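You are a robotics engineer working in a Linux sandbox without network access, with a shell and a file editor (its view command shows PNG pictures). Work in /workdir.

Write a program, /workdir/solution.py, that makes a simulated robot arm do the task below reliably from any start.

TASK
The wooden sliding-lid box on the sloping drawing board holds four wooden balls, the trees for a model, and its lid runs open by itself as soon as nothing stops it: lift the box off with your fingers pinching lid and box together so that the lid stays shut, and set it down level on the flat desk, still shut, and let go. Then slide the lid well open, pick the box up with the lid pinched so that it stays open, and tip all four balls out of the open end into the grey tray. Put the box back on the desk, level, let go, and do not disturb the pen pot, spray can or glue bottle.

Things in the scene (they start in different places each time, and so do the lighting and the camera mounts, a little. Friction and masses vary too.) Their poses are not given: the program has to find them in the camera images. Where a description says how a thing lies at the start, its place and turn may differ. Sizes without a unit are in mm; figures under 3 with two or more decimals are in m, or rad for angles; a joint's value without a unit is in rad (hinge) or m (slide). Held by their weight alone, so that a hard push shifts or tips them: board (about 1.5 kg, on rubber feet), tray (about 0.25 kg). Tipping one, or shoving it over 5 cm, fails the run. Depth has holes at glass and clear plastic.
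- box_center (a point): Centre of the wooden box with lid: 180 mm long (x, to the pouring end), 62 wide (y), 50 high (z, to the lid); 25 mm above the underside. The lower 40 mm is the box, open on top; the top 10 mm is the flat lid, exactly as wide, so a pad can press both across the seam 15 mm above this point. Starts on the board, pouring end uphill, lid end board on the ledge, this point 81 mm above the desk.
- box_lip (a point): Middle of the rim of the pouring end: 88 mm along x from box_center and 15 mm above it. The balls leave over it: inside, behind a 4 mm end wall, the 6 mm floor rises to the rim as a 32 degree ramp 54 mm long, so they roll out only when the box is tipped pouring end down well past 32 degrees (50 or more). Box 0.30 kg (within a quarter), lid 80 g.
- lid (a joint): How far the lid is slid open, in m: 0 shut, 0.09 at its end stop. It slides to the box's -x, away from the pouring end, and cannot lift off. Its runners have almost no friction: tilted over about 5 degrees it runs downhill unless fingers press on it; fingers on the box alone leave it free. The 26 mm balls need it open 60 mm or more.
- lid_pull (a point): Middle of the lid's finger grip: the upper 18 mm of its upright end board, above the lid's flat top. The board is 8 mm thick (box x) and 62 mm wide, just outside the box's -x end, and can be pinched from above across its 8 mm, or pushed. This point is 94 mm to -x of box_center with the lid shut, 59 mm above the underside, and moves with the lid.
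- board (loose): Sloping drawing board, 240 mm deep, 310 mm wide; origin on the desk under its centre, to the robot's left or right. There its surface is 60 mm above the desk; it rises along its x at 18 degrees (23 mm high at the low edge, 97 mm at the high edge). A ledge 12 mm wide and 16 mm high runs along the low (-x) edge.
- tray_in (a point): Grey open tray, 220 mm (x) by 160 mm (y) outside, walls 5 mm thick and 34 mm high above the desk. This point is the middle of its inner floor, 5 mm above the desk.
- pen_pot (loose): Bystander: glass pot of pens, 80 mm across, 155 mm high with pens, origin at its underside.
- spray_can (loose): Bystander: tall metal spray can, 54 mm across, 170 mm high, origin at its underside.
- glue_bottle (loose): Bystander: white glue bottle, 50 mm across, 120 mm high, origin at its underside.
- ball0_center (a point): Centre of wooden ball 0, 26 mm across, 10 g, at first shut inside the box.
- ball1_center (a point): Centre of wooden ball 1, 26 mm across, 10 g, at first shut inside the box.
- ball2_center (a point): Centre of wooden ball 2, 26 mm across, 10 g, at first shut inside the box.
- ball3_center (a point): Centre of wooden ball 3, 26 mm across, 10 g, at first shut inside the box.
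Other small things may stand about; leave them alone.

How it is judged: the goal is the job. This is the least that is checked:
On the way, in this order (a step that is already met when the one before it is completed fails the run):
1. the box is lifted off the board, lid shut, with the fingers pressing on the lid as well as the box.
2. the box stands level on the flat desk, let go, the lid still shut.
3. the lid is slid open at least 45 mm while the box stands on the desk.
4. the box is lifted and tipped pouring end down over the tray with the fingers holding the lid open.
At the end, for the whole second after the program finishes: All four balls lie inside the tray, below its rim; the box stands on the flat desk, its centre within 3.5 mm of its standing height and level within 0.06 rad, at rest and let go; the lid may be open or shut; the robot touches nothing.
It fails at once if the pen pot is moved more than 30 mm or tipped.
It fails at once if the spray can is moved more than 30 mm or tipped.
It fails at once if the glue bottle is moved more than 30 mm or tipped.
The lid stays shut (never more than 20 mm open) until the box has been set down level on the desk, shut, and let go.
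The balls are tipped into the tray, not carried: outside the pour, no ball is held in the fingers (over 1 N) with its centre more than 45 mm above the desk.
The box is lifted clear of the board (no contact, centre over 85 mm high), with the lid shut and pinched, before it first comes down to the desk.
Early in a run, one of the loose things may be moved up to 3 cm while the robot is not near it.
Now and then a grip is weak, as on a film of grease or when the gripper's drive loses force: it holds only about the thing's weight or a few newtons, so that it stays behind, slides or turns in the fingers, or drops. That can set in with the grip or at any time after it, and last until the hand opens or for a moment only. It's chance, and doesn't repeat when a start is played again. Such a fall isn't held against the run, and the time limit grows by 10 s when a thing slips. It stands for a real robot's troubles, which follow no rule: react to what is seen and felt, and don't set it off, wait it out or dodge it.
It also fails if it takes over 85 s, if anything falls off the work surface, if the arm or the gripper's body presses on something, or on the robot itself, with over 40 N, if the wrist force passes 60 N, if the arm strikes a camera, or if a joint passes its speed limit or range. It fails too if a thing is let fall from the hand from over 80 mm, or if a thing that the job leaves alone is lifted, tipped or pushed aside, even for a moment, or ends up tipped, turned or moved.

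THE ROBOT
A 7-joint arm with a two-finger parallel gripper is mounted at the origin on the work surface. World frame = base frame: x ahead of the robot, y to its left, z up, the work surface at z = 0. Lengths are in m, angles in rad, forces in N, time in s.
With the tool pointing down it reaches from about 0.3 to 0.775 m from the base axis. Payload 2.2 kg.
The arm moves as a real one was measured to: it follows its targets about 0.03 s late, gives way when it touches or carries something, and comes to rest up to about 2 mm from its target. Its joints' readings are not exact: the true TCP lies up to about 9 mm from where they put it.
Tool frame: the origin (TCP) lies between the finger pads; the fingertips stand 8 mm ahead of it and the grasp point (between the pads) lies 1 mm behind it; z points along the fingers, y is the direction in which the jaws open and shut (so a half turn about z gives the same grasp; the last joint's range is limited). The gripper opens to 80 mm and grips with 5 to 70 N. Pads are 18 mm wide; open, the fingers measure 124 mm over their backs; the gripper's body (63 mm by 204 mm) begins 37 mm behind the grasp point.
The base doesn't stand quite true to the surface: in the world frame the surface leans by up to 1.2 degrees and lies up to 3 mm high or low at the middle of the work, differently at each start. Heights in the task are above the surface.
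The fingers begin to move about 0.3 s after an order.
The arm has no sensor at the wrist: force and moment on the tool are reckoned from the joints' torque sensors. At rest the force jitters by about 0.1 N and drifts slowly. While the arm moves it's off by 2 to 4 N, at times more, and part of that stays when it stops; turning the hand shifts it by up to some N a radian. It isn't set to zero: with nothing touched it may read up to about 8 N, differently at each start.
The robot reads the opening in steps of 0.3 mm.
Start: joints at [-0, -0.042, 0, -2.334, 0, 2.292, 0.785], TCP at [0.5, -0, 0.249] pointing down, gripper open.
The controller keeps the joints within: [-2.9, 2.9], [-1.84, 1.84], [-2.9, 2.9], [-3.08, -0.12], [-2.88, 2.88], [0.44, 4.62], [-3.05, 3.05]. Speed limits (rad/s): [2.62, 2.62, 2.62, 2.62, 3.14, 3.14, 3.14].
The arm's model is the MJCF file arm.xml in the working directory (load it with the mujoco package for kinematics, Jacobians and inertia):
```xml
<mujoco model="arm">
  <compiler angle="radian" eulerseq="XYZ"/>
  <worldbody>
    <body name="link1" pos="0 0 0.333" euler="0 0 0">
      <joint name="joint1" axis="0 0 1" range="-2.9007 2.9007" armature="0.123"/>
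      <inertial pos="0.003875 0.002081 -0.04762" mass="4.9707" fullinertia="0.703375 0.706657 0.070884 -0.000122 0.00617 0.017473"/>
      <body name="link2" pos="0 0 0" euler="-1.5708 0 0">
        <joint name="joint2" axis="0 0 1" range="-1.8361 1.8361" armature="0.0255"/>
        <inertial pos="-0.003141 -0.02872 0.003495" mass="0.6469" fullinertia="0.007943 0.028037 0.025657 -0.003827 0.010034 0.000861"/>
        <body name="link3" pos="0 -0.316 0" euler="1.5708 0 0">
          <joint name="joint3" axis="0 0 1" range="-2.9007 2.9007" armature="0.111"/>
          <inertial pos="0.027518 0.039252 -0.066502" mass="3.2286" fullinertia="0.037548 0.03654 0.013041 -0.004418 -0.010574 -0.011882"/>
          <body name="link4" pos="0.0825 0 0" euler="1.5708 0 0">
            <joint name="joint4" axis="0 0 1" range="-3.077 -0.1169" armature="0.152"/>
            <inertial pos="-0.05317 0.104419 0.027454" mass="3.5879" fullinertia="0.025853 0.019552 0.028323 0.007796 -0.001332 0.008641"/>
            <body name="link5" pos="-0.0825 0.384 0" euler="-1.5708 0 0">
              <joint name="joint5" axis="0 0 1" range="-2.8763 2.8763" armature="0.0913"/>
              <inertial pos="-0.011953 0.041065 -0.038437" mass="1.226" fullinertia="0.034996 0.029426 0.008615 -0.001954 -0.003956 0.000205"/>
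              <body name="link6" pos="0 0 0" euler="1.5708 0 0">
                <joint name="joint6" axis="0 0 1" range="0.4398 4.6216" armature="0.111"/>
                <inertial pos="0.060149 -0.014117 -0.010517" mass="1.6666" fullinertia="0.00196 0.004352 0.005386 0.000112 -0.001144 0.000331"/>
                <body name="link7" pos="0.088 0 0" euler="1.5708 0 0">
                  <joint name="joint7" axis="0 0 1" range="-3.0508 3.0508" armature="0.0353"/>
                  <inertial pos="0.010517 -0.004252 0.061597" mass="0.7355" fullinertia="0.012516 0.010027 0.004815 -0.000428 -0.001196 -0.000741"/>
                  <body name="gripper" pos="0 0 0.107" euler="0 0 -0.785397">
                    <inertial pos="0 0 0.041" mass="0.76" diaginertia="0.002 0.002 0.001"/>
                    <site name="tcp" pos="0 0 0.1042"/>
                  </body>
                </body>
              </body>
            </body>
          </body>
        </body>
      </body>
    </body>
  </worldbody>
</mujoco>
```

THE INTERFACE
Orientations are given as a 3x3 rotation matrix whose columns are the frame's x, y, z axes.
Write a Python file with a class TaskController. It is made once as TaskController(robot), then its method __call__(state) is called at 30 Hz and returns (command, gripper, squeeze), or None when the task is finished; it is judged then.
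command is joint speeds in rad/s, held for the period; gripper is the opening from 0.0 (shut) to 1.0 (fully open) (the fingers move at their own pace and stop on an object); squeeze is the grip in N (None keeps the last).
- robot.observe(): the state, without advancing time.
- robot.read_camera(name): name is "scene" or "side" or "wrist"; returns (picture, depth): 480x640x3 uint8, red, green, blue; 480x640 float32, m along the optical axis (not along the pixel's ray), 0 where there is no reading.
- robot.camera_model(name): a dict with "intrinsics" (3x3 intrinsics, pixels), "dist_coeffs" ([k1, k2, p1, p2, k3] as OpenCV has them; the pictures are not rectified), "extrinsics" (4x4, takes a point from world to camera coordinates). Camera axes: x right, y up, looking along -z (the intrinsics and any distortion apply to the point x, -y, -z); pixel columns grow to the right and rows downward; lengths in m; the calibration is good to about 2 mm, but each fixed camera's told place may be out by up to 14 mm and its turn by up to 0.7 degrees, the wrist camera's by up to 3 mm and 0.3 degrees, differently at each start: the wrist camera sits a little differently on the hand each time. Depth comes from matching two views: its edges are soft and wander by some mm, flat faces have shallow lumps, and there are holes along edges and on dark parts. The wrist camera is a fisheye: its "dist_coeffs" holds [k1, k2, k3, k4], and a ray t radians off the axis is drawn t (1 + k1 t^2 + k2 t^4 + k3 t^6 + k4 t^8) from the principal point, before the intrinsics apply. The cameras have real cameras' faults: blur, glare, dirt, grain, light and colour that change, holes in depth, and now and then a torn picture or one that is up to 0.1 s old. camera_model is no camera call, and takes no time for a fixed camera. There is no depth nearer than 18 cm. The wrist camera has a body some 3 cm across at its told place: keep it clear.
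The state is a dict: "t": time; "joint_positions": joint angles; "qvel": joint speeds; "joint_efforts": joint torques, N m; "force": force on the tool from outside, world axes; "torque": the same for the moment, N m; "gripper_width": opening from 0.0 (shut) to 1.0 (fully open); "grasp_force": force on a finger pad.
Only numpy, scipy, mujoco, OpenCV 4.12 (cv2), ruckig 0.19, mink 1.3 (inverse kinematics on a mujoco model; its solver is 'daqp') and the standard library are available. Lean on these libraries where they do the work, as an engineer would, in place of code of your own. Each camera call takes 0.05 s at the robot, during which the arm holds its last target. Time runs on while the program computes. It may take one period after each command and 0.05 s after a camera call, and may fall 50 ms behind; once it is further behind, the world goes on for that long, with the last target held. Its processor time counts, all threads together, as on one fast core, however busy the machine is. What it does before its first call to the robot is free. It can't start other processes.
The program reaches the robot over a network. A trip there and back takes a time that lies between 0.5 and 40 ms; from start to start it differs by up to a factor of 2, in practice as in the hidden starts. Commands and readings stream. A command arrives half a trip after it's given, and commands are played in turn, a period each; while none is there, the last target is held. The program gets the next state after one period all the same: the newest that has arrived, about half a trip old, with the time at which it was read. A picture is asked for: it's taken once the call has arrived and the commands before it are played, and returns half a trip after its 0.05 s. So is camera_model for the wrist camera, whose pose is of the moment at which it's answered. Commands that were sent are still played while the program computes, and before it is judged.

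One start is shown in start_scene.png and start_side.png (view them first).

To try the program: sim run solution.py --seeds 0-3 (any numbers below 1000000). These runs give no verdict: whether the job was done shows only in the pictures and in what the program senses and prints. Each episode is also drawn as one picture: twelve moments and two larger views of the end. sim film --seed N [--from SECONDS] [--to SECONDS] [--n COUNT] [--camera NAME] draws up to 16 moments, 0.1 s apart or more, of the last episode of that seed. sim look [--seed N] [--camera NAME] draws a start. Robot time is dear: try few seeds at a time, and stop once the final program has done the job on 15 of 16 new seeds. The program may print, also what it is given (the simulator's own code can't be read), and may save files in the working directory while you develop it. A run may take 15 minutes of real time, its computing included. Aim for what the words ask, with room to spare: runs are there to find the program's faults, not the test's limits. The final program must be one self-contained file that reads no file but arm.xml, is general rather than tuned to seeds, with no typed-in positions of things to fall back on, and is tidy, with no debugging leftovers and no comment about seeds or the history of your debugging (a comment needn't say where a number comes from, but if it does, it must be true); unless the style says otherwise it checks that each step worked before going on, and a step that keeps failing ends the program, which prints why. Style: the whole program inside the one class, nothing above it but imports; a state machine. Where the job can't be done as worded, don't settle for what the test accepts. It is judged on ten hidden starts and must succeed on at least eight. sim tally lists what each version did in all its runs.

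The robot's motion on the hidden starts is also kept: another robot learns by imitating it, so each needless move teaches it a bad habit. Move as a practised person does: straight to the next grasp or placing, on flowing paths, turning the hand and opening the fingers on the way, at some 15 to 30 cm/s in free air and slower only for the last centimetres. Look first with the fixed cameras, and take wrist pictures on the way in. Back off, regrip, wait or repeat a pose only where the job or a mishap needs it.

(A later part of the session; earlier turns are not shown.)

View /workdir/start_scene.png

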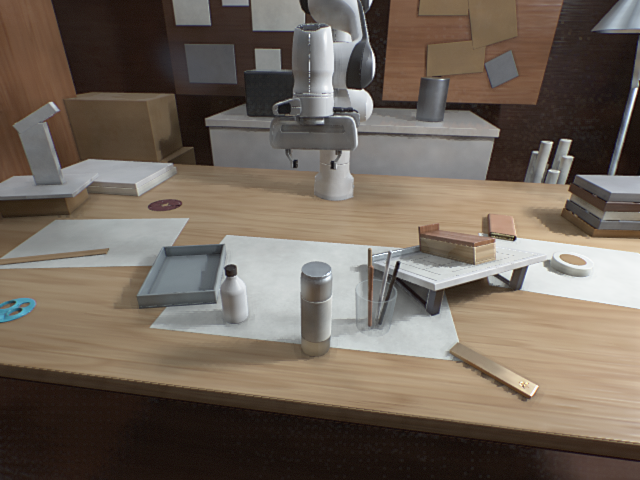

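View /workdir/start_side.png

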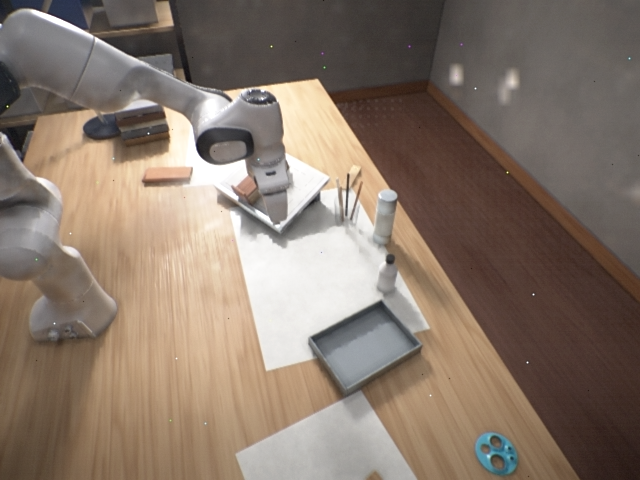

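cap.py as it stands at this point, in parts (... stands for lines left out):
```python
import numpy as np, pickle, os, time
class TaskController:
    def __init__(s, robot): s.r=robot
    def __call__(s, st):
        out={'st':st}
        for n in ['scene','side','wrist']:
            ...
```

```bash
cd /workdir; cp solution.py v1.py; cat > solution.py <<'E'
from collections import Counter

import cv2
import mink
import mujoco
import numpy as np
from ruckig import InputParameter, Ruckig, Trajectory
from scipy.optimize import least_squares
from scipy.spatial.transform import Rotation


class TaskController:
    """Stands the sliding-lid box on the desk, opens it and pours its balls into the tray.

    A state machine. Each state is a generator that yields joint speeds, one per period, and
    returns the next state, or None at the end. Without mishap the states run

        survey, approach, reach, pinch, set_down, release, open_lid, pinch, pour,
        set_down, release, inspect

    and after one, recover finds the box again and next_step takes the job up from there.

    Poses are 4x4 matrices in the desk frame: the base frame, levelled so that the desk is z = 0.
    Things are modelled as arrays of blocks, each given by its lowest and highest corner.
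    """

    DT = 1 / 30
    FIXED_CAMERAS = ("scene", "side")
    JOINT_SPEED = 0.7 * np.array([2.62, 2.62, 2.62, 2.62, 3.14, 3.14, 3.14])
    FAST, GENTLE, LANDING = 0.28, 0.12, 0.035  # m/s
    TURN, TIP = 1.2, 0.6  # rad/s
    FULL_OPENING, PUSH_OPENING = 0.08, 0.03
    SQUEEZE = 68.0
    MOST_TRIES = {"recover": 5, "pinch": 8, "open_lid": 4, "shut_lid": 2, "pour": 4}

    BOX_WIDTH = 0.062
    STANDING = 0.025  # height of the box's centre over its underside
    SEAM = 0.015
    PUSH_HEIGHT = 0.041  # of the tool over the box's centre: fingertips 8 mm clear of the lid
    LID_TRAVEL, LID_SHUT, LID_OPEN = 0.09, 0.012, 0.065
    BALL_RADIUS = 0.013
    SLOPE = np.radians(18)
    CARRY_TILT, POUR_TILT = np.radians(8), np.radians(62)

    BOARD = np.array([[[-.120, -.155, -.012], [.120, .155, 0]],
                      [[-.120, -.155, 0], [-.108, .155, .016]]])
    TRAY = np.array([[[-.110, -.080, 0], [.110, .080, .005]],
                     [[-.110, -.080, 0], [-.105, .080, .034]],
                     [[.105, -.080, 0], [.110, .080, .034]],
                     [[-.110, -.080, 0], [.110, -.075, .034]],
                     [[-.110, .075, 0], [.110, .080, .034]]])
    # Floor, back wall, side walls, and the ramp as steps.
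    BODY = np.array([[[-.090, -.031, -.025], [.090, .031, -.019]],
                     [[-.090, -.031, -.025], [-.086, .031, .015]],
                     [[-.090, -.031, -.025], [.090, -.027, .015]],
                     [[-.090, .027, -.025], [.090, .031, .015]],
                     [[.041, -.031, -.025], [.090, .031, -.008]],
                     [[.059, -.031, -.025], [.090, .031, .004]],
                     [[.077, -.031, -.025], [.090, .031, .015]]])
    LID = np.array([[[-.090, -.031, .015], [.090, .031, .025]],
                    [[-.098, -.031, -.023], [-.090, .031, .043]]])
    # In the tool frame: the gripper's body, the wrist camera and the wrist; the fingers on the box.
    HAND = np.array([[[-.032, -.102, -.110], [.032, .102, -.038]],
                     [[.030, -.020, -.115], [.098, .030, -.065]],
                     [[-.060, -.060, -.290], [.060, .060, -.110]]])
    FINGERS = np.array([[[-.010, -.062, -.040], [.010, -.036, .008]],
                        [[-.010, .036, -.040], [.010, .062, .008]]])

    # The height map of the work area: lowest corner, cell size and number of cells.
    MAP_CORNER, CELL, MAP_SHAPE = np.array([0.05, -0.65]), 0.005, (180, 260)

    def __init__(self, robot):
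        self.robot = robot
        self.model = mujoco.MjModel.from_xml_path("arm.xml")
        self.arm = mink.Configuration(self.model)
        self.tool_task = mink.FrameTask("tcp", "site", position_cost=1.0, orientation_cost=0.5)
        self.posture_task = mink.PostureTask(self.model, cost=0.01)
        self.limits = [mink.ConfigurationLimit(self.model, min_distance_from_limits=0.06)]
        self.base = np.eye(4)
        self.lenses, self.mounts = {}, {}
        self.sensed = self.home = self.target = None
        self.speeds = np.zeros(7)
        self.opening = self.FULL_OPENING
        self.board = self.tray = self.clutter = self.heights = None
        self.box, self.lid = None, 0.0
        self.held = None  # the box's pose in the tool frame
        self.spot = None  # where the box is to stand on the desk
        self.has_stood_shut = self.poured = self.slipped = False
        self.tries = Counter()
        self.state = self.survey()

    def __call__(self, state):
        self.sensed = state
        if self.target is None:
            self.home = np.array(state["joint_positions"])
            self.target = self.home.copy()
        while self.state is not None:
            try:
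                self.speeds = next(self.state)
            except StopIteration as end:
                self.enter(end.value)
            else:
                self.target = self.target + self.speeds * self.DT
                return self.speeds, self.opening / self.FULL_OPENING, self.SQUEEZE
        return None

    def enter(self, state):
        if state is not None:
            self.tries[state.__name__] += 1
            if self.tries[state.__name__] > self.MOST_TRIES.get(state.__name__, np.inf):
                state = self.give_up(f"the step '{state.__name__}' keeps failing")
        self.state = state() if state else None

    @staticmethod
    def give_up(reason):
        print(f"Giving up: {reason}.")

    def mishap(self, what):
        print(f"{self.sensed['t']:.1f} s: {what}.")
        return self.recover

    # ------------------------------------------------------------------ states

    def survey(self):
        """Find the desk, board, box, tray and everything else, before moving."""
        for _ in range(3):
            views = self.level_cameras()
            if self.find_layout(views):
                self.register_cameras(views[1:])
                self.map_clutter(views)
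                return self.approach
            yield from self.wait(1)
        return self.give_up("the board, box and tray were not found")

    def approach(self):
        """Go to the box and take a close picture of it on the way in."""
        yield from self.move([(self.grasp_pose() @ self.pose((0, 0, -0.145)), self.FAST)])
        for _ in range(3):
            yield from self.wait(2)
            view = self.view("wrist")
            if self.find_box_on_board(view["points"], view):
                return self.reach
        return self.mishap("the box is not seen on the board")

    def reach(self):
        """Bring the open fingers down on both sides of the seam."""
        grasp = self.grasp_pose()
        legs = [(grasp @ self.pose((0, 0, -0.03)), self.FAST), (grasp, self.GENTLE)]
        if not self.is_above(grasp):
            legs.insert(0, (grasp @ self.pose((0, 0, -0.09)), self.FAST))
        if (yield from self.move(legs, self.bump_guard())):
            return self.mishap("the hand bumped into something on its way to the box")
        return self.pinch

    def pinch(self):
        """Close on lid and box. While the fingers close, check the scene and plan the carry."""
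        self.opening = 0.0
        yield from self.wait(1)
        views = [self.view(name) for name in self.FIXED_CAMERAS]
        self.track_tray(views)
        self.map_heights()
        to_pour = self.is_ready_to_pour()
        if to_pour:
            if self.seen_lid(views, self.box) < self.LID_OPEN:
                return self.mishap("the lid is not open")
        elif self.spot is None or self.room(self.places(self.spot))[0] < 0.01:
            self.spot = self.choose_spot()
            if self.spot is None:
                return self.give_up("there is no room on the desk to stand the box")
        if not (yield from self.wait_for(self.is_grip_firm, 0.8)):
            if self.is_box_lost():
                return self.mishap("the fingers missed the box")
            print(f"{self.sensed['t']:.1f} s: the grip is weak.")
            yield from self.open_fingers()
            return self.pinch
        self.held = np.linalg.inv(self.tool(measured=True)) @ self.box
        # The pads square the box up between them; only its pitch and two offsets are left.
        self.held = self.pose(self.held[:3, 3] * (1, 0, 1), (0, -np.arcsin(self.held[2, 0]), 0)) @ self.FLIP
        self.slipped = False
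        return self.pour if to_pour else self.set_down

    def set_down(self):
        """Carry the box to its spot, levelling it on the way, and lower it until the desk is felt."""
        above, below = (self.pose((0, 0, z)) @ self.spot for z in (0.05 if self.slipped else 0.026, -0.025))
        route = self.carry_route(above, [(below, self.LANDING)])
        bumped, unloaded = self.bump_guard(), []

        def height():
            return (self.tool(measured=True) @ self.held)[2, 3] - self.STANDING

        def stop():
            force = self.sensed["force"][2]
            if height() > 0.008 or not unloaded:
                unloaded.append(force)
            pressed = force - np.median(unloaded[-8:]) > 8
            return self.is_box_lost() or bumped() or (pressed and height() < 0.008)

        felt = yield from self.follow(route, stop)
        self.box = self.tool(measured=True) @ self.held
        if self.is_box_lost():
            return self.mishap("the box slipped out of the fingers")
        if height() > 0.05:
            yield from self.move([(self.pose((0, 0, -height())) @ self.tool(), self.GENTLE)], self.bump_guard(8))
        self.slipped |= not felt or abs(height()) > 0.008
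        self.box = self.standing(self.box)
        return self.release

    def release(self):
        """Let go, and check that the box stands where it was put."""
        self.opening = self.FULL_OPENING
        yield from self.wait(1)
        views = [self.view(name) for name in self.FIXED_CAMERAS]
        self.slipped |= not self.is_box_at(views, self.box)
        if not self.has_stood_shut:
            self.slipped |= self.seen_lid(views, self.box) > 2 * self.LID_SHUT
        yield from self.open_fingers()
        if self.slipped:
            return self.mishap("the box has shifted in the fingers")
        return self.next_step()

    def open_lid(self):
        """Draw the lid open with the fingertips against its end board, and come back for the box."""
        self.opening = self.PUSH_OPENING
        clear = -0.055 - self.lid
        if self.is_above(self.grasp_pose()):
            start = self.inward(self.box, self.tool()[:3, 3])
            legs = [(self.over_box(start[0], self.PUSH_HEIGHT), self.FAST)] if start[2] < 0.03 else []
        else:
            legs = []
        if not legs:
            legs = [(self.over_box(clear, 0.08), self.FAST), (self.over_box(clear, self.PUSH_HEIGHT), self.GENTLE)]
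        legs.append((self.over_box(-0.078 - self.LID_TRAVEL, self.PUSH_HEIGHT), 0.15))
        if (yield from self.move(legs, self.bump_guard())):
            return self.mishap("the fingers caught on something while opening the lid")
        self.lid = self.LID_TRAVEL
        self.opening = self.FULL_OPENING
        grasp = self.grasp_pose()
        legs = [(grasp @ self.pose((0, 0, -0.036)), 0.24), (grasp, self.GENTLE)]
        if (yield from self.move(legs, self.bump_guard())):
            return self.mishap("the hand bumped into something on its way to the box")
        return self.pinch

    def shut_lid(self):
        """Push shut a lid that has run open in a mishap before the box first stood on the desk."""
        self.opening = self.PUSH_OPENING
        behind = -0.125 - self.lid
        yield from self.move([(self.over_box(behind, 0.09), self.FAST),
                              (self.over_box(behind, self.PUSH_HEIGHT), self.GENTLE),
                              (self.over_box(-0.107, self.PUSH_HEIGHT), 0.08)], self.bump_guard())
        self.lid = 0.0
        return self.recover

    def pour(self):
        """Carry the open box to the tray and tip it about the lower edge of its pouring end."""
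        options = self.pour_options()
        if not options:
            yield from self.open_fingers()
            return self.give_up("there is no room to tip the box over the tray")
        yaw, _ = min(options, key=lambda option: option[1] + self.travel(
            self.places(self.box), self.pour_pose(option[0], 0))[0])
        route = self.carry_route(self.pour_pose(yaw, self.CARRY_TILT),
                                 [(self.pour_pose(yaw, self.POUR_TILT), self.FAST, self.TIP)])
        bumped = self.bump_guard()
        stopped = yield from self.follow(route, lambda: not self.is_grip_firm() or bumped())
        yield from self.wait(3)
        views = [self.view(name) for name in self.FIXED_CAMERAS]
        self.box = self.tool(measured=True) @ self.held
        self.poured = not stopped
        if self.is_box_lost():
            return self.mishap("the box slipped out of the fingers")
        if stopped or not self.is_box_at(views, self.box):
            self.slipped = True
            self.find_box_in_hand(views)
        return self.set_down

    def inspect(self):
        """Withdraw to above the tray, count the balls in it and check the box once more."""
        self.opening = self.FULL_OPENING
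        hand = self.pose(turn=(0, 0, self.yaw(self.tool()))) @ self.FLIP
        towards_box = self.box[:2, 3] - self.tray[:2, 3]
        hand[:3, 3] = (*(self.tray[:2, 3] + 0.04 * towards_box / np.linalg.norm(towards_box)), 0.2)
        hand[:3, 3] -= 0.078 * hand[:3, 0]
        yield from self.withdraw(hand)
        for _ in range(3):
            yield from self.wait(2)
            balls = self.count_balls(self.view("wrist"))
            if balls >= 4:
                break
        if not self.is_box_at([self.view(name) for name in self.FIXED_CAMERAS], self.box):
            return self.mishap("the box does not stand where it was put")
        if balls >= 4:
            print("Done: four balls lie in the tray and the box stands on the desk.")
            return None
        self.poured = False
        return self.mishap(f"only {balls} balls are in the tray")

    def recover(self):
        """Let go, rise to where the wrist camera sees the box, and find it however it lies."""
        if self.opening == 0:
            yield from self.open_fingers()
        self.opening = self.FULL_OPENING
        for _ in range(3):
            hand = self.pose((*self.box[:2, 3], 0.24), (0, 0, self.yaw(self.box))) @ self.pose((-0.04, 0, 0)) @ self.FLIP
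            yield from self.withdraw(hand)
            yield from self.wait(3)
            views = [self.view(name) for name in ("wrist",) + self.FIXED_CAMERAS]
            self.track_tray(views[1:])
            if self.find_box_anywhere(views):
                break
        else:
            return self.give_up("the box was not found again")
        if self.box[2, 2] < 0.7:
            return self.give_up("the box has fallen over")
        self.map_heights()
        self.slipped = False
        return self.next_step()

    def next_step(self):
        """The state that takes the job on from how the box now lies."""
        if not self.is_standing():
            return self.reach
        self.box = self.standing(self.box)
        if self.poured:
            return self.inspect
        if self.room(self.places(self.box))[0] < 0 or not self.in_reach(self.places(self.box), 0.03)[0]:
            return self.reach
        self.spot = self.box
        if not self.has_stood_shut and self.lid > self.LID_SHUT:
            return self.shut_lid
        self.has_stood_shut = True
        return self.reach if self.lid > self.LID_OPEN + 0.01 else self.open_lid

    # ------------------------------------------------------------------ checks

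    def is_standing(self):
        return self.box[2, 2] > np.cos(0.05) and abs(self.box[2, 3] - self.STANDING) < 0.009

    def is_ready_to_pour(self):
        return self.has_stood_shut and not self.poured and self.lid > self.LID_OPEN and self.box is self.spot

    def is_above(self, grasp):
        """Whether the hand can go straight in to the grasp."""
        offset = np.linalg.inv(grasp) @ self.tool()
        return np.linalg.norm(offset[:2, 3]) < 0.04 and np.trace(offset[:3, :3]) > 2.95

    def is_box_lost(self):
        return self.width() < self.BOX_WIDTH - 0.006

    def is_grip_firm(self):
        return abs(self.width() - self.BOX_WIDTH) < 0.004 and self.sensed["grasp_force"] > 0.5 * self.SQUEEZE

    def bump_guard(self, limit=20):
        """A stop condition: the force on the tool has changed by more than the limit."""
        calm = np.array(self.sensed["force"])
        return lambda: np.linalg.norm(self.sensed["force"] - calm) > limit

    # ------------------------------------------------------------------ geometry

    FLIP = np.diag([1.0, -1.0, -1.0, 1.0])  # between a frame with z up and the tool over it

    @staticmethod
    def pose(position=(0, 0, 0), turn=(0, 0, 0)):
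        """A pose from a position and a rotation vector."""
        pose = np.eye(4)
        pose[:3, :3] = cv2.Rodrigues(np.array(turn, float))[0]
        pose[:3, 3] = position
        return pose

    @staticmethod
    def outward(pose, points):
        return points @ pose[:3, :3].T + pose[:3, 3]

    @staticmethod
    def inward(pose, points):
        return (points - pose[:3, 3]) @ pose[:3, :3]

    @staticmethod
    def yaw(pose):
        """Heading of the x axis, read from the y axis so that pitch does not matter."""
        up = 1 if pose[2, 2] >= 0 else -1
        return np.arctan2(-up * pose[0, 1], up * pose[1, 1])

    @staticmethod
    def thin(points, count):
        return points[::len(points) // count + 1]

    def distance(self, points, blocks, pose):
        """Signed distance of each point from a block model."""
        local = self.inward(pose, points).T
        over = np.abs(local - blocks.mean(1)[..., None]) - 0.5 * (blocks[:, 1] - blocks[:, 0])[..., None]
        return (np.linalg.norm(np.maximum(over, 0), axis=1) + np.minimum(over.max(1), 0)).min(0)

    @staticmethod
    def surface(blocks, step):
        """Points on the faces of a block model."""
        faces = []
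        for low, high in blocks:
            ticks = [np.linspace(a, b, int(np.ceil((b - a) / step)) + 1) for a, b in zip(low, high)]
            grid = np.stack(np.meshgrid(*ticks), -1).reshape(-1, 3)
            faces.append(grid[((grid == low) | (grid == high)).any(1)])
        return np.vstack(faces)

    @staticmethod
    def hull(blocks):
        return np.array([[blocks[:, 0].min(0), blocks[:, 1].max(0)]])

    def box_blocks(self, lid):
        return np.concatenate([self.BODY, self.LID - (lid, 0, 0)])

    def box_outline(self, lid):
        return np.concatenate([self.hull(self.BODY), self.LID - (lid, 0, 0)])

    def standing(self, box):
        return self.pose((*box[:2, 3], self.STANDING), (0, 0, self.yaw(box)))

    def over_box(self, x, z):
        return self.box @ self.pose((x, 0, z)) @ self.FLIP

    def grasp_pose(self):
        """Tool pose with the pads across the seam, near the centre of mass of box and lid."""
        return self.over_box(-0.004 - 0.18 * self.lid, self.SEAM - 0.001)

    def pour_pose(self, yaw, tilt):
        """Pose of the box, tilted about the lower edge of its pouring end, just over the tray."""
        height = 0.054 if tilt <= self.CARRY_TILT else 0.046
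        return (self.pose(self.tray[:3, 3], (0, 0, yaw)) @ self.pose((-0.05, 0, height), (0, tilt, 0))
                @ self.pose((-0.09, 0, self.STANDING)))

    # ------------------------------------------------------------------ cameras

    @staticmethod
    def lens(name, model):
        """The lens, with the viewing ray of every second pixel, scaled to unit depth."""
        matrix, bend = np.array(model["intrinsics"]), np.array(model["dist_coeffs"])
        maths = cv2.fisheye if name == "wrist" else cv2
        pixels = np.stack(np.meshgrid(np.arange(0, 640., 2), np.arange(0, 480., 2)), -1).reshape(-1, 1, 2)
        flat = maths.undistortPoints(pixels, matrix, bend).reshape(240, 320, 2)
        rays = np.dstack([flat[..., 0], -flat[..., 1], -np.ones((240, 320))])
        return {"maths": maths, "matrix": matrix, "bend": bend, "rays": rays,
                "usable": np.linalg.norm(flat, axis=2) < 4}

    def view(self, name):
        """One depth picture, and its points over the work area in the desk frame."""
        _, depth = self.robot.read_camera(name)
        if name == "wrist" or name not in self.mounts:
            model = self.robot.camera_model(name)
            self.mounts[name] = self.base @ np.linalg.inv(model["extrinsics"])
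            if name not in self.lenses:
                self.lenses[name] = self.lens(name, model)
        lens = self.lenses[name]
        depth = cv2.medianBlur(depth, 3)
        kernel = np.ones((3, 3), np.uint8)
        jump = cv2.dilate(depth, kernel) - cv2.erode(np.where(depth > 0, depth, np.float32(9)), kernel)
        coarse = depth[::2, ::2]
        good = lens["usable"] & (coarse > 0) & (jump[::2, ::2] < 0.04 * coarse)
        points = self.outward(self.mounts[name], lens["rays"][good] * coarse[good, None])
        cells = (points[:, :2] - self.MAP_CORNER) / self.CELL
        inside = ((cells > 0) & (cells < self.MAP_SHAPE)).all(1) & (points[:, 2] > -0.045) & (points[:, 2] < 0.33)
        return {"name": name, "depth": depth, "pose": self.mounts[name], "points": points[inside]}

    def depth_behind(self, view, points):
        """How far behind each point the camera sees a surface; NaN where it has no reading."""
        lens = self.lenses[view["name"]]
        local = self.inward(view["pose"], points) * (1, -1, -1)
        pixels = lens["maths"].projectPoints(local[None], np.zeros(3), np.zeros(3), lens["matrix"], lens["bend"])[0]
        column, row = np.round(pixels.reshape(-1, 2).T).astype(int)
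        depth = view["depth"][np.clip(row, 0, 479), np.clip(column, 0, 639)]
        seen = (column >= 0) & (column < 640) & (row >= 0) & (row < 480) & (depth > 0) & (local[:, 2] > 0.18)
        return np.where(seen, depth - local[:, 2], np.nan)

    def correct(self, view, change):
        view["points"] = self.outward(change, view["points"])
        view["pose"] = self.mounts[view["name"]] = change @ view["pose"]

    def levelling(self, view):
        """The turn about the camera, and the rise, that bring the desk in this view to z = 0."""
        points = self.thin(view["points"], 6000)
        terms = np.c_[points[:, :2], np.ones(len(points))]
        plane = np.zeros(3)
        for band in (0.03, 0.015, 0.008, 0.004, 0.004):
            on = np.abs(points[:, 2] - terms @ plane) < band
            plane = np.linalg.lstsq(terms[on], points[on, 2], rcond=None)[0]
        eye = view["pose"][:3, 3]
        change = self.pose(eye, (-plane[1], plane[0], 0)) @ self.pose(-eye)
        change[2, 3] -= np.median(self.outward(change, points[on])[:, 2])
        return change

    def level_cameras(self):
        """A view from each camera, wrist first; the wrist camera's desk defines the desk frame."""
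        views = [self.view(name) for name in self.FIXED_CAMERAS + ("wrist",)][::-1]
        for view in views:
            change = self.levelling(view)
            self.correct(view, change)
            if view["name"] == "wrist":
                self.base = change @ self.base
        return views

    def things(self):
        return [(self.BOARD, self.board), (self.TRAY, self.tray), (self.box_outline(self.lid), self.box)]

    def register_cameras(self, views):
        """Shift the fixed cameras along the desk until they agree with the wrist camera."""
        things = self.things()

        def gap(points):
            return np.min([self.distance(points, *thing) for thing in things], 0)

        for view in views:
            points = view["points"][view["points"][:, 2] > 0.012]
            points = self.thin(points[gap(points) < 0.025], 700)
            middle = points.mean(0)

            def change(x):
                return self.pose(middle + (x[0], x[1], 0), (0, 0, x[2])) @ self.pose(-middle)

            self.correct(view, change(self.solve(lambda x: np.r_[gap(self.outward(change(x), points)), 0.1 * x], 3)))

    # ------------------------------------------------------------------ finding things

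    @staticmethod
    def solve(residuals, count):
        """Robust least squares from zero: first tolerant, then tight."""
        x = np.zeros(count)
        for scale in (0.008, 0.002):
            x = least_squares(residuals, x, loss="cauchy", f_scale=scale, x_scale=0.01, max_nfev=10,
                              ftol=1e-3, xtol=1e-3).x
        return x

    def cells(self, points):
        index = ((points[..., :2] - self.MAP_CORNER) / self.CELL).astype(int)
        return tuple(np.clip(index[..., k], 0, self.MAP_SHAPE[k] - 1) for k in (0, 1))

    def footprint(self, points):
        mask = np.zeros(self.MAP_SHAPE, np.uint8)
        mask[self.cells(points)] = 1
        return mask

    def disc(self, radius):
        size = 2 * round(radius / self.CELL) + 1
        return cv2.getStructuringElement(cv2.MORPH_ELLIPSE, (size, size))

    def largest_patch(self, points):
        mask = cv2.morphologyEx(self.footprint(points), cv2.MORPH_CLOSE, np.ones((3, 3), np.uint8))
        labels = cv2.connectedComponents(mask)[1][self.cells(points)]
        return points[labels == np.bincount(labels, minlength=1).argmax()]

    def find_layout(self, views):
        """Find board, box and tray in all the views and refine them in the wrist camera's."""
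        points = np.vstack([view["points"] for view in views])
        if not self.find_box_on_board(points, views[0]):
            return False
        tray = self.find_tray(points)
        if tray is not None:
            self.tray = self.fit_standing(views[0]["points"], self.TRAY, tray)
        return tray is not None

    def find_board(self, points):
        """Vote for the plane that slopes as the board does."""
        points = points[(points[:, 2] > 0.025) & (points[:, 2] < 0.1)]
        voters = self.thin(points, 3000)
        best = (0, 0, 0)
        for yaw in np.radians(np.arange(-180, 180, 2)):
            level = voters[:, :2] @ (np.cos(yaw), np.sin(yaw)) - (voters[:, 2] - 0.06) / np.tan(self.SLOPE)
            votes = np.bincount(((level + 2) / 0.005).astype(int), minlength=5)
            votes = np.convolve(votes, [1, 2, 2, 2, 1], "same")
            best = max(best, (votes.max(), yaw, (votes.argmax() + 0.5) * 0.005 - 2))
        _, yaw, ahead = best
        board = self.pose(turn=(0, 0, yaw)) @ self.pose((ahead, 0, 0.06), (0, -self.SLOPE, 0))
        on = points[np.abs(self.inward(board, points)[:, 2]) < 0.005]
        if len(on) < 500:
            return None
        # The box may cut the board's face in two, so each end is taken where the face is long.
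        counts, edges = np.histogram(self.inward(board, self.footprint_points(on))[:, 1], 200, (-1, 1))
        width = np.ones(31)
        return board @ self.pose((0, edges[np.convolve(counts, width, "same").argmax()] + 0.005, 0))

    def footprint_points(self, points):
        """One point for each map cell that has any."""
        return points[np.unique(np.ravel_multi_index(self.cells(points), self.MAP_SHAPE), return_index=True)[1]]

    def find_box_on_board(self, points, close_view):
        """Find the board and the box against its ledge; returns whether they fit the close view."""
        board = self.find_board(points)
        if board is None:
            return False
        self.board = self.fit_standing(close_view["points"], self.BOARD, board)
        on_lid = (np.abs(self.inward(self.board, points) - (0, 0, 0.05)) < (0.11, 0.18, 0.012)).all(1)
        if on_lid.sum() < 100:
            return False
        across = np.median(self.inward(self.board, self.largest_patch(points[on_lid]))[:, 1])
        guess = self.board @ self.pose((-0.010, across, self.STANDING))
        near = self.thin(close_view["points"][close_view["points"][:, 2] > 0.02], 12000)
        self.box, self.lid = self.fit_box(near[self.distance(near, self.BOARD, self.board) > 0.009], guess, 0.0)
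        offset = np.linalg.inv(guess) @ self.box
        return (np.linalg.norm(offset[:3, 3]) < 0.015 and np.trace(offset[:3, :3]) > 2.98
                and self.is_box_at([close_view], self.box))

    def find_tray(self, points):
        """Match the tray's rim, with nothing just inside or outside it, to the points at rim height."""
        points = points[(points[:, 2] > 0.02) & (points[:, 2] < 0.042)]
        rim = self.footprint(points[self.distance(points, self.BOARD, self.board) > 0.015]).astype(np.float32)
        offsets = np.stack(np.meshgrid(*[np.arange(-32, 33) * self.CELL] * 2, indexing="ij"), -1)
        best = (0, 0, 0)
        for yaw in np.radians(np.arange(-90, 90, 6)):
            local = offsets @ self.pose(turn=(0, 0, yaw))[:2, :2]
            edge = np.abs((np.abs(local) - (0.1075, 0.0775)).max(2))
            pattern = (edge < 0.007) - 0.5 * ((edge > 0.014) & (edge < 0.028))
            match = cv2.filter2D(rim, -1, pattern.astype(np.float32), borderType=cv2.BORDER_CONSTANT)
            best = max(best, (match.max(), yaw, match.argmax()))
        score, yaw, cell = best
        place = self.MAP_CORNER + (np.array(np.unravel_index(cell, self.MAP_SHAPE)) + 0.5) * self.CELL
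        return self.pose((*place, 0), (0, 0, yaw)) if score > 50 else None

    def track_tray(self, views):
        """Follow the tray if it has been moved."""
        points = np.vstack([view["points"] for view in views])
        points = points[np.linalg.norm(points - self.tray[:3, 3], axis=1) < 0.2]
        tray = self.find_tray(points[self.distance(points, self.box_outline(self.lid), self.box) > 0.012])
        if tray is not None and np.linalg.norm(tray[:3, 3] - self.tray[:3, 3]) < 0.06:
            self.tray = self.fit_standing(points, self.TRAY, tray)

    def fit_standing(self, points, blocks, guess):
        """Refine the place and turn of a thing that stands on the desk."""
        points = self.thin(points[points[:, 2] > 0.012], 8000)
        points = self.thin(points[self.distance(points, blocks, guess) < 0.02], 700)

        def moved(x):
            return self.pose(guess[:3, 3] + (x[0], x[1], 0), (0, 0, x[2])) @ self.pose(-guess[:3, 3]) @ guess

        return moved(self.solve(lambda x: np.r_[self.distance(points, blocks, moved(x)), 0.02 * x], 3))

    def fit_box(self, points, guess, lid, lid_free=False):
        """Refine the box's pose and, if it is free, the lid's opening."""
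        points = self.thin(points[self.distance(points, self.box_outline(lid), guess) < 0.03], 800)

        def moved(x):
            return guess @ self.pose(x[:3], x[3:6]), np.clip(lid + x[6] * lid_free, -0.002, self.LID_TRAVEL + 0.002)

        def residuals(x):
            box, opening = moved(x)
            return np.r_[self.distance(points, self.box_blocks(opening), box), 0.02 * x]

        return moved(self.solve(residuals, 7))

    def evidence(self, views, box, lid):
        """How many points of the box's outside the cameras see there, and how many they see through."""
        along, across = np.arange(-0.08, 0.081, 0.005), (-0.016, 0, 0.016)
        samples = ([(x - lid, y, 0.025) for x in along for y in across]
                   + [(x, y, z) for x in along for y in (-0.031, 0.031) for z in (-0.012, 0.002)]
                   + [(x, y, z) for x in (0.09, -0.098 - lid) for y in across for z in (-0.012, -0.005, 0.002)])
        behind = np.concatenate([self.depth_behind(view, self.outward(box, np.array(samples))) for view in views])
        return np.sum(np.abs(behind) < 0.015), np.sum(behind > 0.025)

    def is_box_at(self, views, box):
        """False if the views contradict that the box lies like this."""
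        seen, through = self.evidence(views, box, self.lid)
        return through < 10 + 0.25 * seen

    def seen_lid(self, views, box):
        """The lid's opening: the one expected, unless the views clearly show another."""
        def score(lid):
            seen, through = self.evidence(views, box, lid)
            return seen - 2 * through

        best = max(np.linspace(0, self.LID_TRAVEL, 4), key=score)
        return best if score(best) > score(self.lid) + 25 else self.lid

    def loose_points(self, views):
        """The points near the box's last place that are not desk, hand, board, tray or clutter."""
        points = np.vstack([view["points"] for view in views])
        points = points[(points[:, 2] > 0.012) & (np.linalg.norm(points[:, :2] - self.box[:2, 3], axis=1) < 0.3)]
        points = self.thin(points, 20000)
        points = points[cv2.dilate(self.clutter, self.disc(0.01))[self.cells(points)] < np.maximum(points[:, 2] - 0.01, 0.011)]
        tool = self.tool(measured=True)
        legs = np.array([[[-.120, -.155, -.120], [.120, .155, 0]]])
        for blocks, pose, margin in ((self.HAND, tool, 0.015), (self.FINGERS, tool, 0.004), (self.TRAY, self.tray, 0.009),
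                                     (self.BOARD, self.board, 0.009), (legs, self.board, 0.009)):
            points = points[self.distance(points, blocks, pose) > margin]
        return points

    def best_fit(self, views, points, guesses, tried):
        """Fit the most promising guesses at (pose, lid); returns the best and its misfit."""
        few = self.thin(points, 600)

        def misfit(guess):
            seen, through = self.evidence(views, *guess)
            unexplained = np.minimum(np.abs(self.distance(few, self.box_blocks(guess[1]), guess[0])) / 0.012, 1)
            return unexplained.mean() + through / (seen + through + 1)

        fits = [self.fit_box(points, *guess, lid_free=True) for guess in sorted(guesses, key=misfit)[:tried]]
        box, lid = best = min(fits, key=misfit)
        return box, float(np.clip(lid, 0, self.LID_TRAVEL)), misfit(best)

    def find_box_in_hand(self, views):
        """Find how the box has slid and turned between the pads."""
        points = self.loose_points(views)
        points = points[np.abs(self.inward(self.box, points)[:, 1]) < 0.045]
        if len(points) < 40:
            return
        tool = self.tool(measured=True)
        guesses = [(tool @ self.pose(turn=(0, pitch, 0)) @ self.pose((slide, 0, 0)) @ self.held, lid)
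                   for pitch in np.radians(np.arange(-30, 46, 15)) for slide in (0, 0.02, 0.04)
                   for lid in np.linspace(0, self.LID_TRAVEL, 3)]
        box, lid, misfit = self.best_fit(views, points, guesses, 3)
        if misfit < 0.6:
            self.box, self.lid, self.held = box, lid, self.squared(np.linalg.inv(tool) @ box)

    def squared(self, held):
        """The pads square the box up between them: only its pitch and two offsets are left."""
        return self.pose(held[:3, 3] * (1, 0, 1), (0, -np.arcsin(held[2, 0]), 0)) @ self.FLIP

    def find_box_anywhere(self, views):
        """Fit the box to the largest loose thing in sight; returns whether it fits."""
        points = self.loose_points(views)
        points = points[points[:, 2] < 0.19]
        if len(points) < 100:
            return False
        points = self.largest_patch(points)
        middle = points.mean(0)
        along = np.linalg.svd(self.footprint_points(points) - middle, full_matrices=False)[2][0]
        guesses = []
        for x in (along, -along):
            frame = (self.pose(middle, (0, 0, np.arctan2(x[1], x[0]))) @ self.pose(turn=(0, -np.arcsin(x[2]), 0)))
            local = self.inward(frame, points)
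            low, high = np.percentile(local, [1, 99], axis=0)
            centre = (high[0] - 0.09, (low[1] + high[1]) / 2, np.percentile(local[:, 2], 80) - self.STANDING)
            for lid in (0, np.clip(high[0] - low[0] - 0.188, 0, self.LID_TRAVEL), self.LID_TRAVEL):
                guesses += [(frame @ self.pose(centre, (roll, 0, 0)), lid) for roll in np.radians([0, 90, -90])]
        box, lid, misfit = self.best_fit(views, points, guesses, 5)
        close = self.loose_points(views[:1])
        self.box, lid = self.fit_box(close, box, lid, lid_free=True)
        self.lid = float(np.clip(lid, 0, self.LID_TRAVEL))
        return misfit < 0.5 and self.evidence(views[:1], self.box, self.lid)[0] > 50

    def count_balls(self, view):
        """Count the ball-sized domes that rise from the tray's floor."""
        tray = self.fit_standing(view["points"], self.TRAY, self.tray)
        points = self.inward(tray, view["points"])
        points = points[(np.abs(points - (0, 0, 0.025)) < (0.101, 0.071, 0.012)).all(1)]
        centres = np.stack(np.meshgrid(np.arange(-0.093, 0.094, 0.003), np.arange(-0.063, 0.064, 0.003)), -1).reshape(-1, 2)
        tops = points[points[:, 2] > 0.022]
        spread = np.linalg.norm(centres[:, None] - tops[:, :2], axis=2)
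        votes = (spread < 0.008).sum(1)
        # A ball's top fills this many of the view's points, less a half for holes and shade.
        pitch = 2 * (view["pose"][2, 3] - 0.03) / self.lenses["wrist"]["matrix"][0, 0]
        needed = 0.4 * np.pi * (0.008 / pitch) ** 2
        balls = 0
        while votes.max() > needed:
            votes[np.linalg.norm(centres - centres[votes.argmax()], axis=1) < 1.5 * self.BALL_RADIUS] = 0
            balls += 1
        return balls

    # ------------------------------------------------------------------ free space

    def map_clutter(self, views):
        """Heights of all that is not board, box or tray. Desk that no camera sees counts as taken."""
        seen = self.footprint(np.vstack([view["points"][view["points"][:, 2] < 0.2] for view in views]))
        seen = cv2.morphologyEx(seen, cv2.MORPH_CLOSE, self.disc(0.015))
        points = np.vstack([view["points"][view["points"][:, 2] > (0.005 if view["name"] == "wrist" else 0.009)]
                            for view in views])
        local = self.inward(self.board, points)
        points = points[(points[:, 2] < 0.2) & ~(np.abs(local - (0, 0, -0.05)) < (0.15, 0.175, 0.07)).all(1)]
        for blocks, pose in self.things()[1:]:
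            points = points[self.distance(points, self.hull(blocks), pose) > 0.022]
        cells = self.cells(points)
        count, heights = np.zeros(self.MAP_SHAPE, np.float32), np.zeros(self.MAP_SHAPE, np.float32)
        np.add.at(count, cells, 1)
        np.maximum.at(heights, cells, points[:, 2])
        heights[cv2.boxFilter(count, -1, (3, 3), normalize=False) < 4] = 0
        # Tall things get extra room: they may be moved, and the pen pot's glass gives no depth.
        tall = cv2.dilate(heights * (heights > 0.09), self.disc(0.035))
        self.clutter = np.max([heights, tall, 0.01 * (seen == 0)], 0).astype(np.float32)

    def map_heights(self):
        self.heights = self.clutter.copy()
        for blocks, pose in ((self.BOARD, self.board), (self.hull(self.TRAY), self.tray)):
            points = self.outward(pose, self.surface(blocks, 0.003))
            np.maximum.at(self.heights, self.cells(points), points[:, 2].astype(np.float32))

    def clearance(self, poses, blocks, margin):
        """Least height of a moving block model over whatever stands within the margin of it."""
        heights = cv2.dilate(self.heights, self.disc(margin))
        points = self.surface(blocks, 0.025) @ poses[:, :3, :3].transpose(0, 2, 1) + poses[:, None, :3, 3]
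        below = heights[self.cells(points)]
        return np.min(points[..., 2] - below, where=below > 0.011, initial=np.inf)

    def places(self, box):
        """A pose as an array of one place: (x, y, yaw)."""
        return np.array([[*box[:2, 3], self.yaw(box)]])

    def room(self, places):
        """Free room for box, lid and hand while the lid is opened at each place."""
        # For things over each height, the discs (x, y, radius) that they must stay out of.
        outlines = {0.005: [(x, 0, 0.04) for x in np.linspace(-0.165, 0.065, 7)]
                    + [(-0.01, y, 0.025) for y in (-0.045, 0.045)],
                    0.060: [(x, y, 0.04) for x in np.linspace(-0.17, 0, 4) for y in (-0.07, 0.07)],
                    0.100: [(0.075, 0, 0.03)]}
        cos, sin = np.cos(places[:, 2]), np.sin(places[:, 2])
        room = np.full(len(places), np.inf)
        for height, discs in outlines.items():
            free = self.CELL * cv2.distanceTransform((self.heights < height).astype(np.uint8), cv2.DIST_L2, 5)
            for x, y, radius in discs:
                centres = places[:, :2] + np.c_[cos * x - sin * y, sin * x + cos * y]
                room = np.minimum(room, free[self.cells(centres)] - radius)
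        return room

    @staticmethod
    def in_reach(places, slack=0.0):
        """Whether the hand, pointing down, reaches along the lid's whole stroke at each place."""
        heading = np.c_[np.cos(places[:, 2]), np.sin(places[:, 2])]
        radii = np.array([np.linalg.norm(places[:, :2] + x * heading, axis=1) for x in (0, -0.085, -0.17)])
        return (radii.min(0) > 0.33 - slack) & (radii.max(0) < 0.68 + slack)

    def travel(self, places, pose):
        """Way and turn from each place to a pose, as one length."""
        return np.linalg.norm(places[:, :2] - pose[:2, 3], axis=1) + 0.1 * np.abs(places[:, 2] - self.yaw(pose))

    def choose_spot(self):
        """The place on the desk, with room to work, that makes for the least carrying and turning."""
        places = np.stack(np.meshgrid(np.arange(0.26, 0.7, 0.02), np.arange(-0.4, 0.41, 0.02),
                                      np.radians(np.arange(-105, 106, 15))), -1).reshape(-1, 3)
        places = places[self.in_reach(places)]
        room = self.room(places)
        options = self.pour_options() or [(0.0, 0.0)]
        onward = np.min([cost + self.travel(places, self.pour_pose(yaw, 0)) for yaw, cost in options], 0)
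        cost = self.travel(places, self.box) + onward + 15 * np.maximum(0.04 - room, 0)
        cost[room < 0.012] = np.inf
        x, y, yaw = places[cost.argmin()]
        return self.pose((x, y, self.STANDING), (0, 0, yaw)) if np.isfinite(cost.min()) else None

    def pour_options(self):
        """The directions in which the arm can pour, each with a cost for its awkwardness."""
        options = []
        grasp = self.pose((-0.02, 0, self.SEAM)) @ self.FLIP
        low, high = self.model.jnt_range.T
        for yaw in np.radians(np.arange(-120, 121, 30)):
            boxes = np.array([self.pour_pose(yaw, tilt) for tilt in np.linspace(self.CARRY_TILT, self.POUR_TILT, 5)])
            tools = boxes @ grasp
            if min(self.clearance(tools, self.HAND, 0.03),
                   self.clearance(boxes, self.box_outline(self.LID_TRAVEL), 0.015)) < 0.008:
                continue
            joints = [self.inverse(self.home, tools[0], 6)]
            for tool in tools[1:]:
                joints.append(self.inverse(joints[-1], tool, 2))
            slack = np.minimum(np.array(joints) - low, high - np.array(joints)).min()
            if slack > 0.15 and np.abs(self.forward(joints[-1]) - tools[-1]).max() < 0.01:
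                options.append((yaw, 0.05 * np.linalg.norm(joints[-1] - joints[0]) + 0.3 * max(0.5 - slack, 0)))
        return options

    # ------------------------------------------------------------------ motion

    def forward(self, joints):
        self.arm.update(joints)
        return self.base @ self.arm.get_transform_frame_to_world("tcp", "site").as_matrix()

    def inverse(self, joints, tool, steps):
        self.arm.update(joints)
        self.tool_task.set_target(mink.SE3.from_matrix(np.linalg.inv(self.base) @ tool))
        for _ in range(steps):
            self.posture_task.set_target(self.arm.q)
            step = mink.solve_ik(self.arm, [self.tool_task, self.posture_task], 1.0, "daqp", limits=self.limits)
            self.arm.integrate_inplace(step / max(1.0, np.abs(step).max() / 0.6), 1.0)
        return self.arm.q.copy()

    def tool(self, measured=False):
        return self.forward(self.sensed["joint_positions"] if measured else self.target)

    def width(self):
        return self.sensed["gripper_width"] * self.FULL_OPENING

    def route(self, start, legs):
        """Poses, one per period, along legs of (goal, speed) or (goal, speed, turn rate).

        Each leg has a jerk-limited profile and begins while the one before it slows down, so
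        that corners are rounded and the motion does not stop between legs.
        """
        parts, begin, end, braking, previous = [], 0.0, 0.0, 0.0, start
        for goal, speed, *rate in legs:
            shift = goal[:3, 3] - previous[:3, 3]
            turn = Rotation.from_matrix(goal[:3, :3] @ previous[:3, :3].T).as_rotvec()
            length, angle = max(np.linalg.norm(shift), 1e-4), max(np.linalg.norm(turn), 1e-4)
            ask = InputParameter(1)
            ask.current_position, ask.target_position = [0.0], [1.0]
            ask.max_velocity = [min(speed / length, (rate[0] if rate else self.TURN) / angle)]
            ask.max_acceleration = [min(0.8 / length, 3.0 / angle)]
            ask.max_jerk = [min(5.0 / length, 20.0 / angle)]
            profile = Trajectory(1)
            Ruckig(1).calculate(ask, profile)
            ramp = profile.duration - 1 / profile.at_time(profile.duration / 2)[1][0]
            begin = max(end - min(braking, 0.6 * profile.duration, ramp + 0.1), begin)
            end, braking, previous = max(end, begin + profile.duration), ramp, goal
            parts.append((begin, profile, shift, turn))
        times = np.arange(1, np.ceil(end / self.DT) + 1) * self.DT
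        poses = np.tile(start, (len(times), 1, 1))
        for begin, profile, shift, turn in parts:
            done = np.array([profile.at_time(t)[0] for t in np.clip(times - begin, 0, profile.duration)])
            poses[:, :3, 3] += done * shift
            poses[:, :3, :3] = Rotation.from_rotvec(done * turn).as_matrix() @ poses[:, :3, :3]
        return poses

    def carry_route(self, goal, last_legs):
        """Tool poses that take the held box up, across to the goal as low as is clear, and on."""
        edge = self.pose((0.09, 0, -self.STANDING))
        start, goal = self.tool() @ self.held @ edge, goal @ edge
        to_box = np.linalg.inv(edge)
        to_tool = to_box @ np.linalg.inv(self.held)
        margin = 0.035 if self.slipped else 0.014
        for height in np.arange(max(start[2, 3] + margin - 0.006, goal[2, 3], 0.04), 0.3, 0.008):
            up, over = start.copy(), goal.copy()
            up[2, 3] = over[2, 3] = height
            legs = [(up, self.FAST), (over, self.FAST)] + [(goal, self.FAST)] * bool(height > goal[2, 3] + 0.001)
            edges = self.route(start, legs)[::2]
            moved = np.linalg.norm((edges @ to_tool)[:, :2, 3] - (start @ to_tool)[:2, 3], axis=1) > 0.012
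            if (self.clearance(edges[moved] @ to_box, self.box_outline(self.lid), 0.012) > margin and
                    self.clearance(edges[moved] @ to_tool, self.HAND, 0.015) > 0.01):
                break
        return self.route(start, legs + [(pose @ edge, *rest) for pose, *rest in last_legs]) @ to_tool

    def withdraw(self, goal):
        """Back the fingers out of whatever they are near, and go on to a goal high up."""
        start = self.tool()
        legs = [(goal, self.FAST)]
        if start[2, 3] < 0.19:
            legs.insert(0, (self.pose((0, 0, 0.02)) @ start @ self.pose((0, 0, -0.05)), self.FAST))
        yield from self.move(legs)

    def move(self, legs, stop=None):
        return (yield from self.follow(self.route(self.tool(), legs), stop))

    def follow(self, poses, stop=None):
        """Move the tool along the poses; returns whether the stop condition ended the move."""
        for pose in poses:
            if stop and stop():
                while np.abs(self.speeds).max() > 0.25:
                    yield 0.55 * self.speeds
                return True
            speeds = (self.inverse(self.target, pose, 2) - self.target) / self.DT
            yield speeds / max(1.0, np.abs(speeds / self.JOINT_SPEED).max())
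        return False

    def open_fingers(self):
        self.opening = self.FULL_OPENING
        yield from self.wait_for(lambda: self.width() > self.BOX_WIDTH + 0.005, 1.5)

    def wait(self, periods):
        for _ in range(periods):
            yield np.zeros(7)

    def wait_for(self, condition, seconds):
        """Hold still until the condition holds or the time is up; returns whether it holds."""
        yield from self.wait(1)
        deadline = self.sensed["t"] + seconds
        while not condition() and self.sensed["t"] < deadline:
            yield from self.wait(1)
        return condition()
E
python - <<'E'
s=open('solution.py').read()
a=s.index("        self.held = np.linalg.inv(self.tool(measured=True)) @ self.box\n        # The pads");b=s.index("        self.slipped = False\n        return self.pour if")
s=s[:a]+"        self.held = self.squared(np.linalg.inv(self.tool(measured=True)) @ self.box)\n"+s[b:]
open('solution.py','w').write(s)
w=open('wrap.txt').read()
w=w.replace("picture=v['picture'],depth=v['depth']","picture=[e for e in s.ev if e[0]=='cam'][-1][4][0],depth=v['depth'],points=v['points'].astype('f4')")
w=w.replace("'held','spot','target')","'held','spot','target','clutter')")
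w=w.replace("    def __call__(s, st):","""    def evidence(s,*a):
        s.evd=Base.evidence(s,*a); return s.evd
    def is_box_at(s,v,b):
        r=Base.is_box_at(s,v,b); print('    at',s.state.__name__,r,[int(x) for x in s.evd]); return r
    def best_fit(s,*a):
        r=Base.best_fit(s,*a); print('    fit',r[0][:3,3].round(3),np.degrees(cv2.Rodrigues(r[0][:3,:3])[0].ravel()).round(),round(r[1],3),round(r[2],2)); return r
    def __call__(s, st):""")
open('wrap.txt','w').write(w)
E
sed -i 's/c(o\[.st.\]);t1/c(o["st"]);assert c.state.__name__=="approach";t1/' off.py; OMP_NUM_THREADS=1 python off.py | grep -v shift
```

View /workdir/m.png

```text
d/start_0.0426.pkl 0.37 0.04 box [ 0.5286 -0.1591  0.0803] rel [-0.0091  0.0388  0.0243] [-0.   0.  -0.1] tray [0.4888 0.3762] spot [0.5  0.14] 30.0
d/start_0.0510.pkl 0.27 0.04 box [0.5787 0.2912 0.0807] rel [-0.008   0.0627  0.0244] [ 0.  -0.  -0.3] tray [ 0.4863 -0.1627] spot [0.28 0.18] -75.0
d/start_0.0559.pkl 0.27 0.04 box [0.6199 0.0805 0.0805] rel [-0.0092 -0.0663  0.0246] [-0.2 -0.  -0.2] tray [ 0.6592 -0.159 ] spot [ 0.42 -0.02] -60.0
d/start_0.0585.pkl 0.31 0.05 box [0.4825 0.2809 0.0805] rel [-0.0082  0.0452  0.0242] [ 0.1  0.1 -0.3] tray [ 0.5576 -0.3216] spot [ 0.48 -0.12] -30.0
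d/start_0.0653.pkl 0.41 0.06 box [ 0.5128 -0.2134  0.0803] rel [-0.0093 -0.002   0.0243] [ 0.   0.1 -0.1] tray [0.4695 0.354 ] spot [0.48 0.12] 30.0
d/start_0.0703.pkl 0.34 0.04 box [0.5568 0.2478 0.0807] rel [-0.0082  0.0503  0.0244] [-0.3  0.1 -0.3] tray [ 0.521 -0.265] spot [ 0.36 -0.06] -75.0
d/start_0.0712.pkl 0.34 0.06 box [ 0.5881 -0.2395  0.0804] rel [-0.0091 -0.0267  0.0244] [0.  0.1 0.2] tray [0.4493 0.2982] spot [0.48 0.06] 45.0
d/start_0.0856.pkl 0.35 0.04 box [ 0.564  -0.2534  0.0805] rel [-0.009  -0.014   0.0245] [ 0.4  0.2 -0. ] tray [0.5737 0.2262] spot [0.4  0.02] 60.0
d/start_0.0863.pkl 0.32 0.05 box [0.4922 0.2604 0.0807] rel [-0.0083 -0.0301  0.0245] [-0.2 -0.   1.4] tray [ 0.5246 -0.2834] spot [ 0.46 -0.06] -45.0
Traceback (most recent call last):
  File "/workdir/off.py", line 19, in <module>
    o=pickle.load(open(f,'rb'));c=C(R(o));t0=time.process_time();c(o["st"]);assert c.state.__name__=="approach";t1=time.process_time()
                                                                                   ^^^^^^^^^^^^^^^^^^^^^^^^^^^^
AssertionError
```

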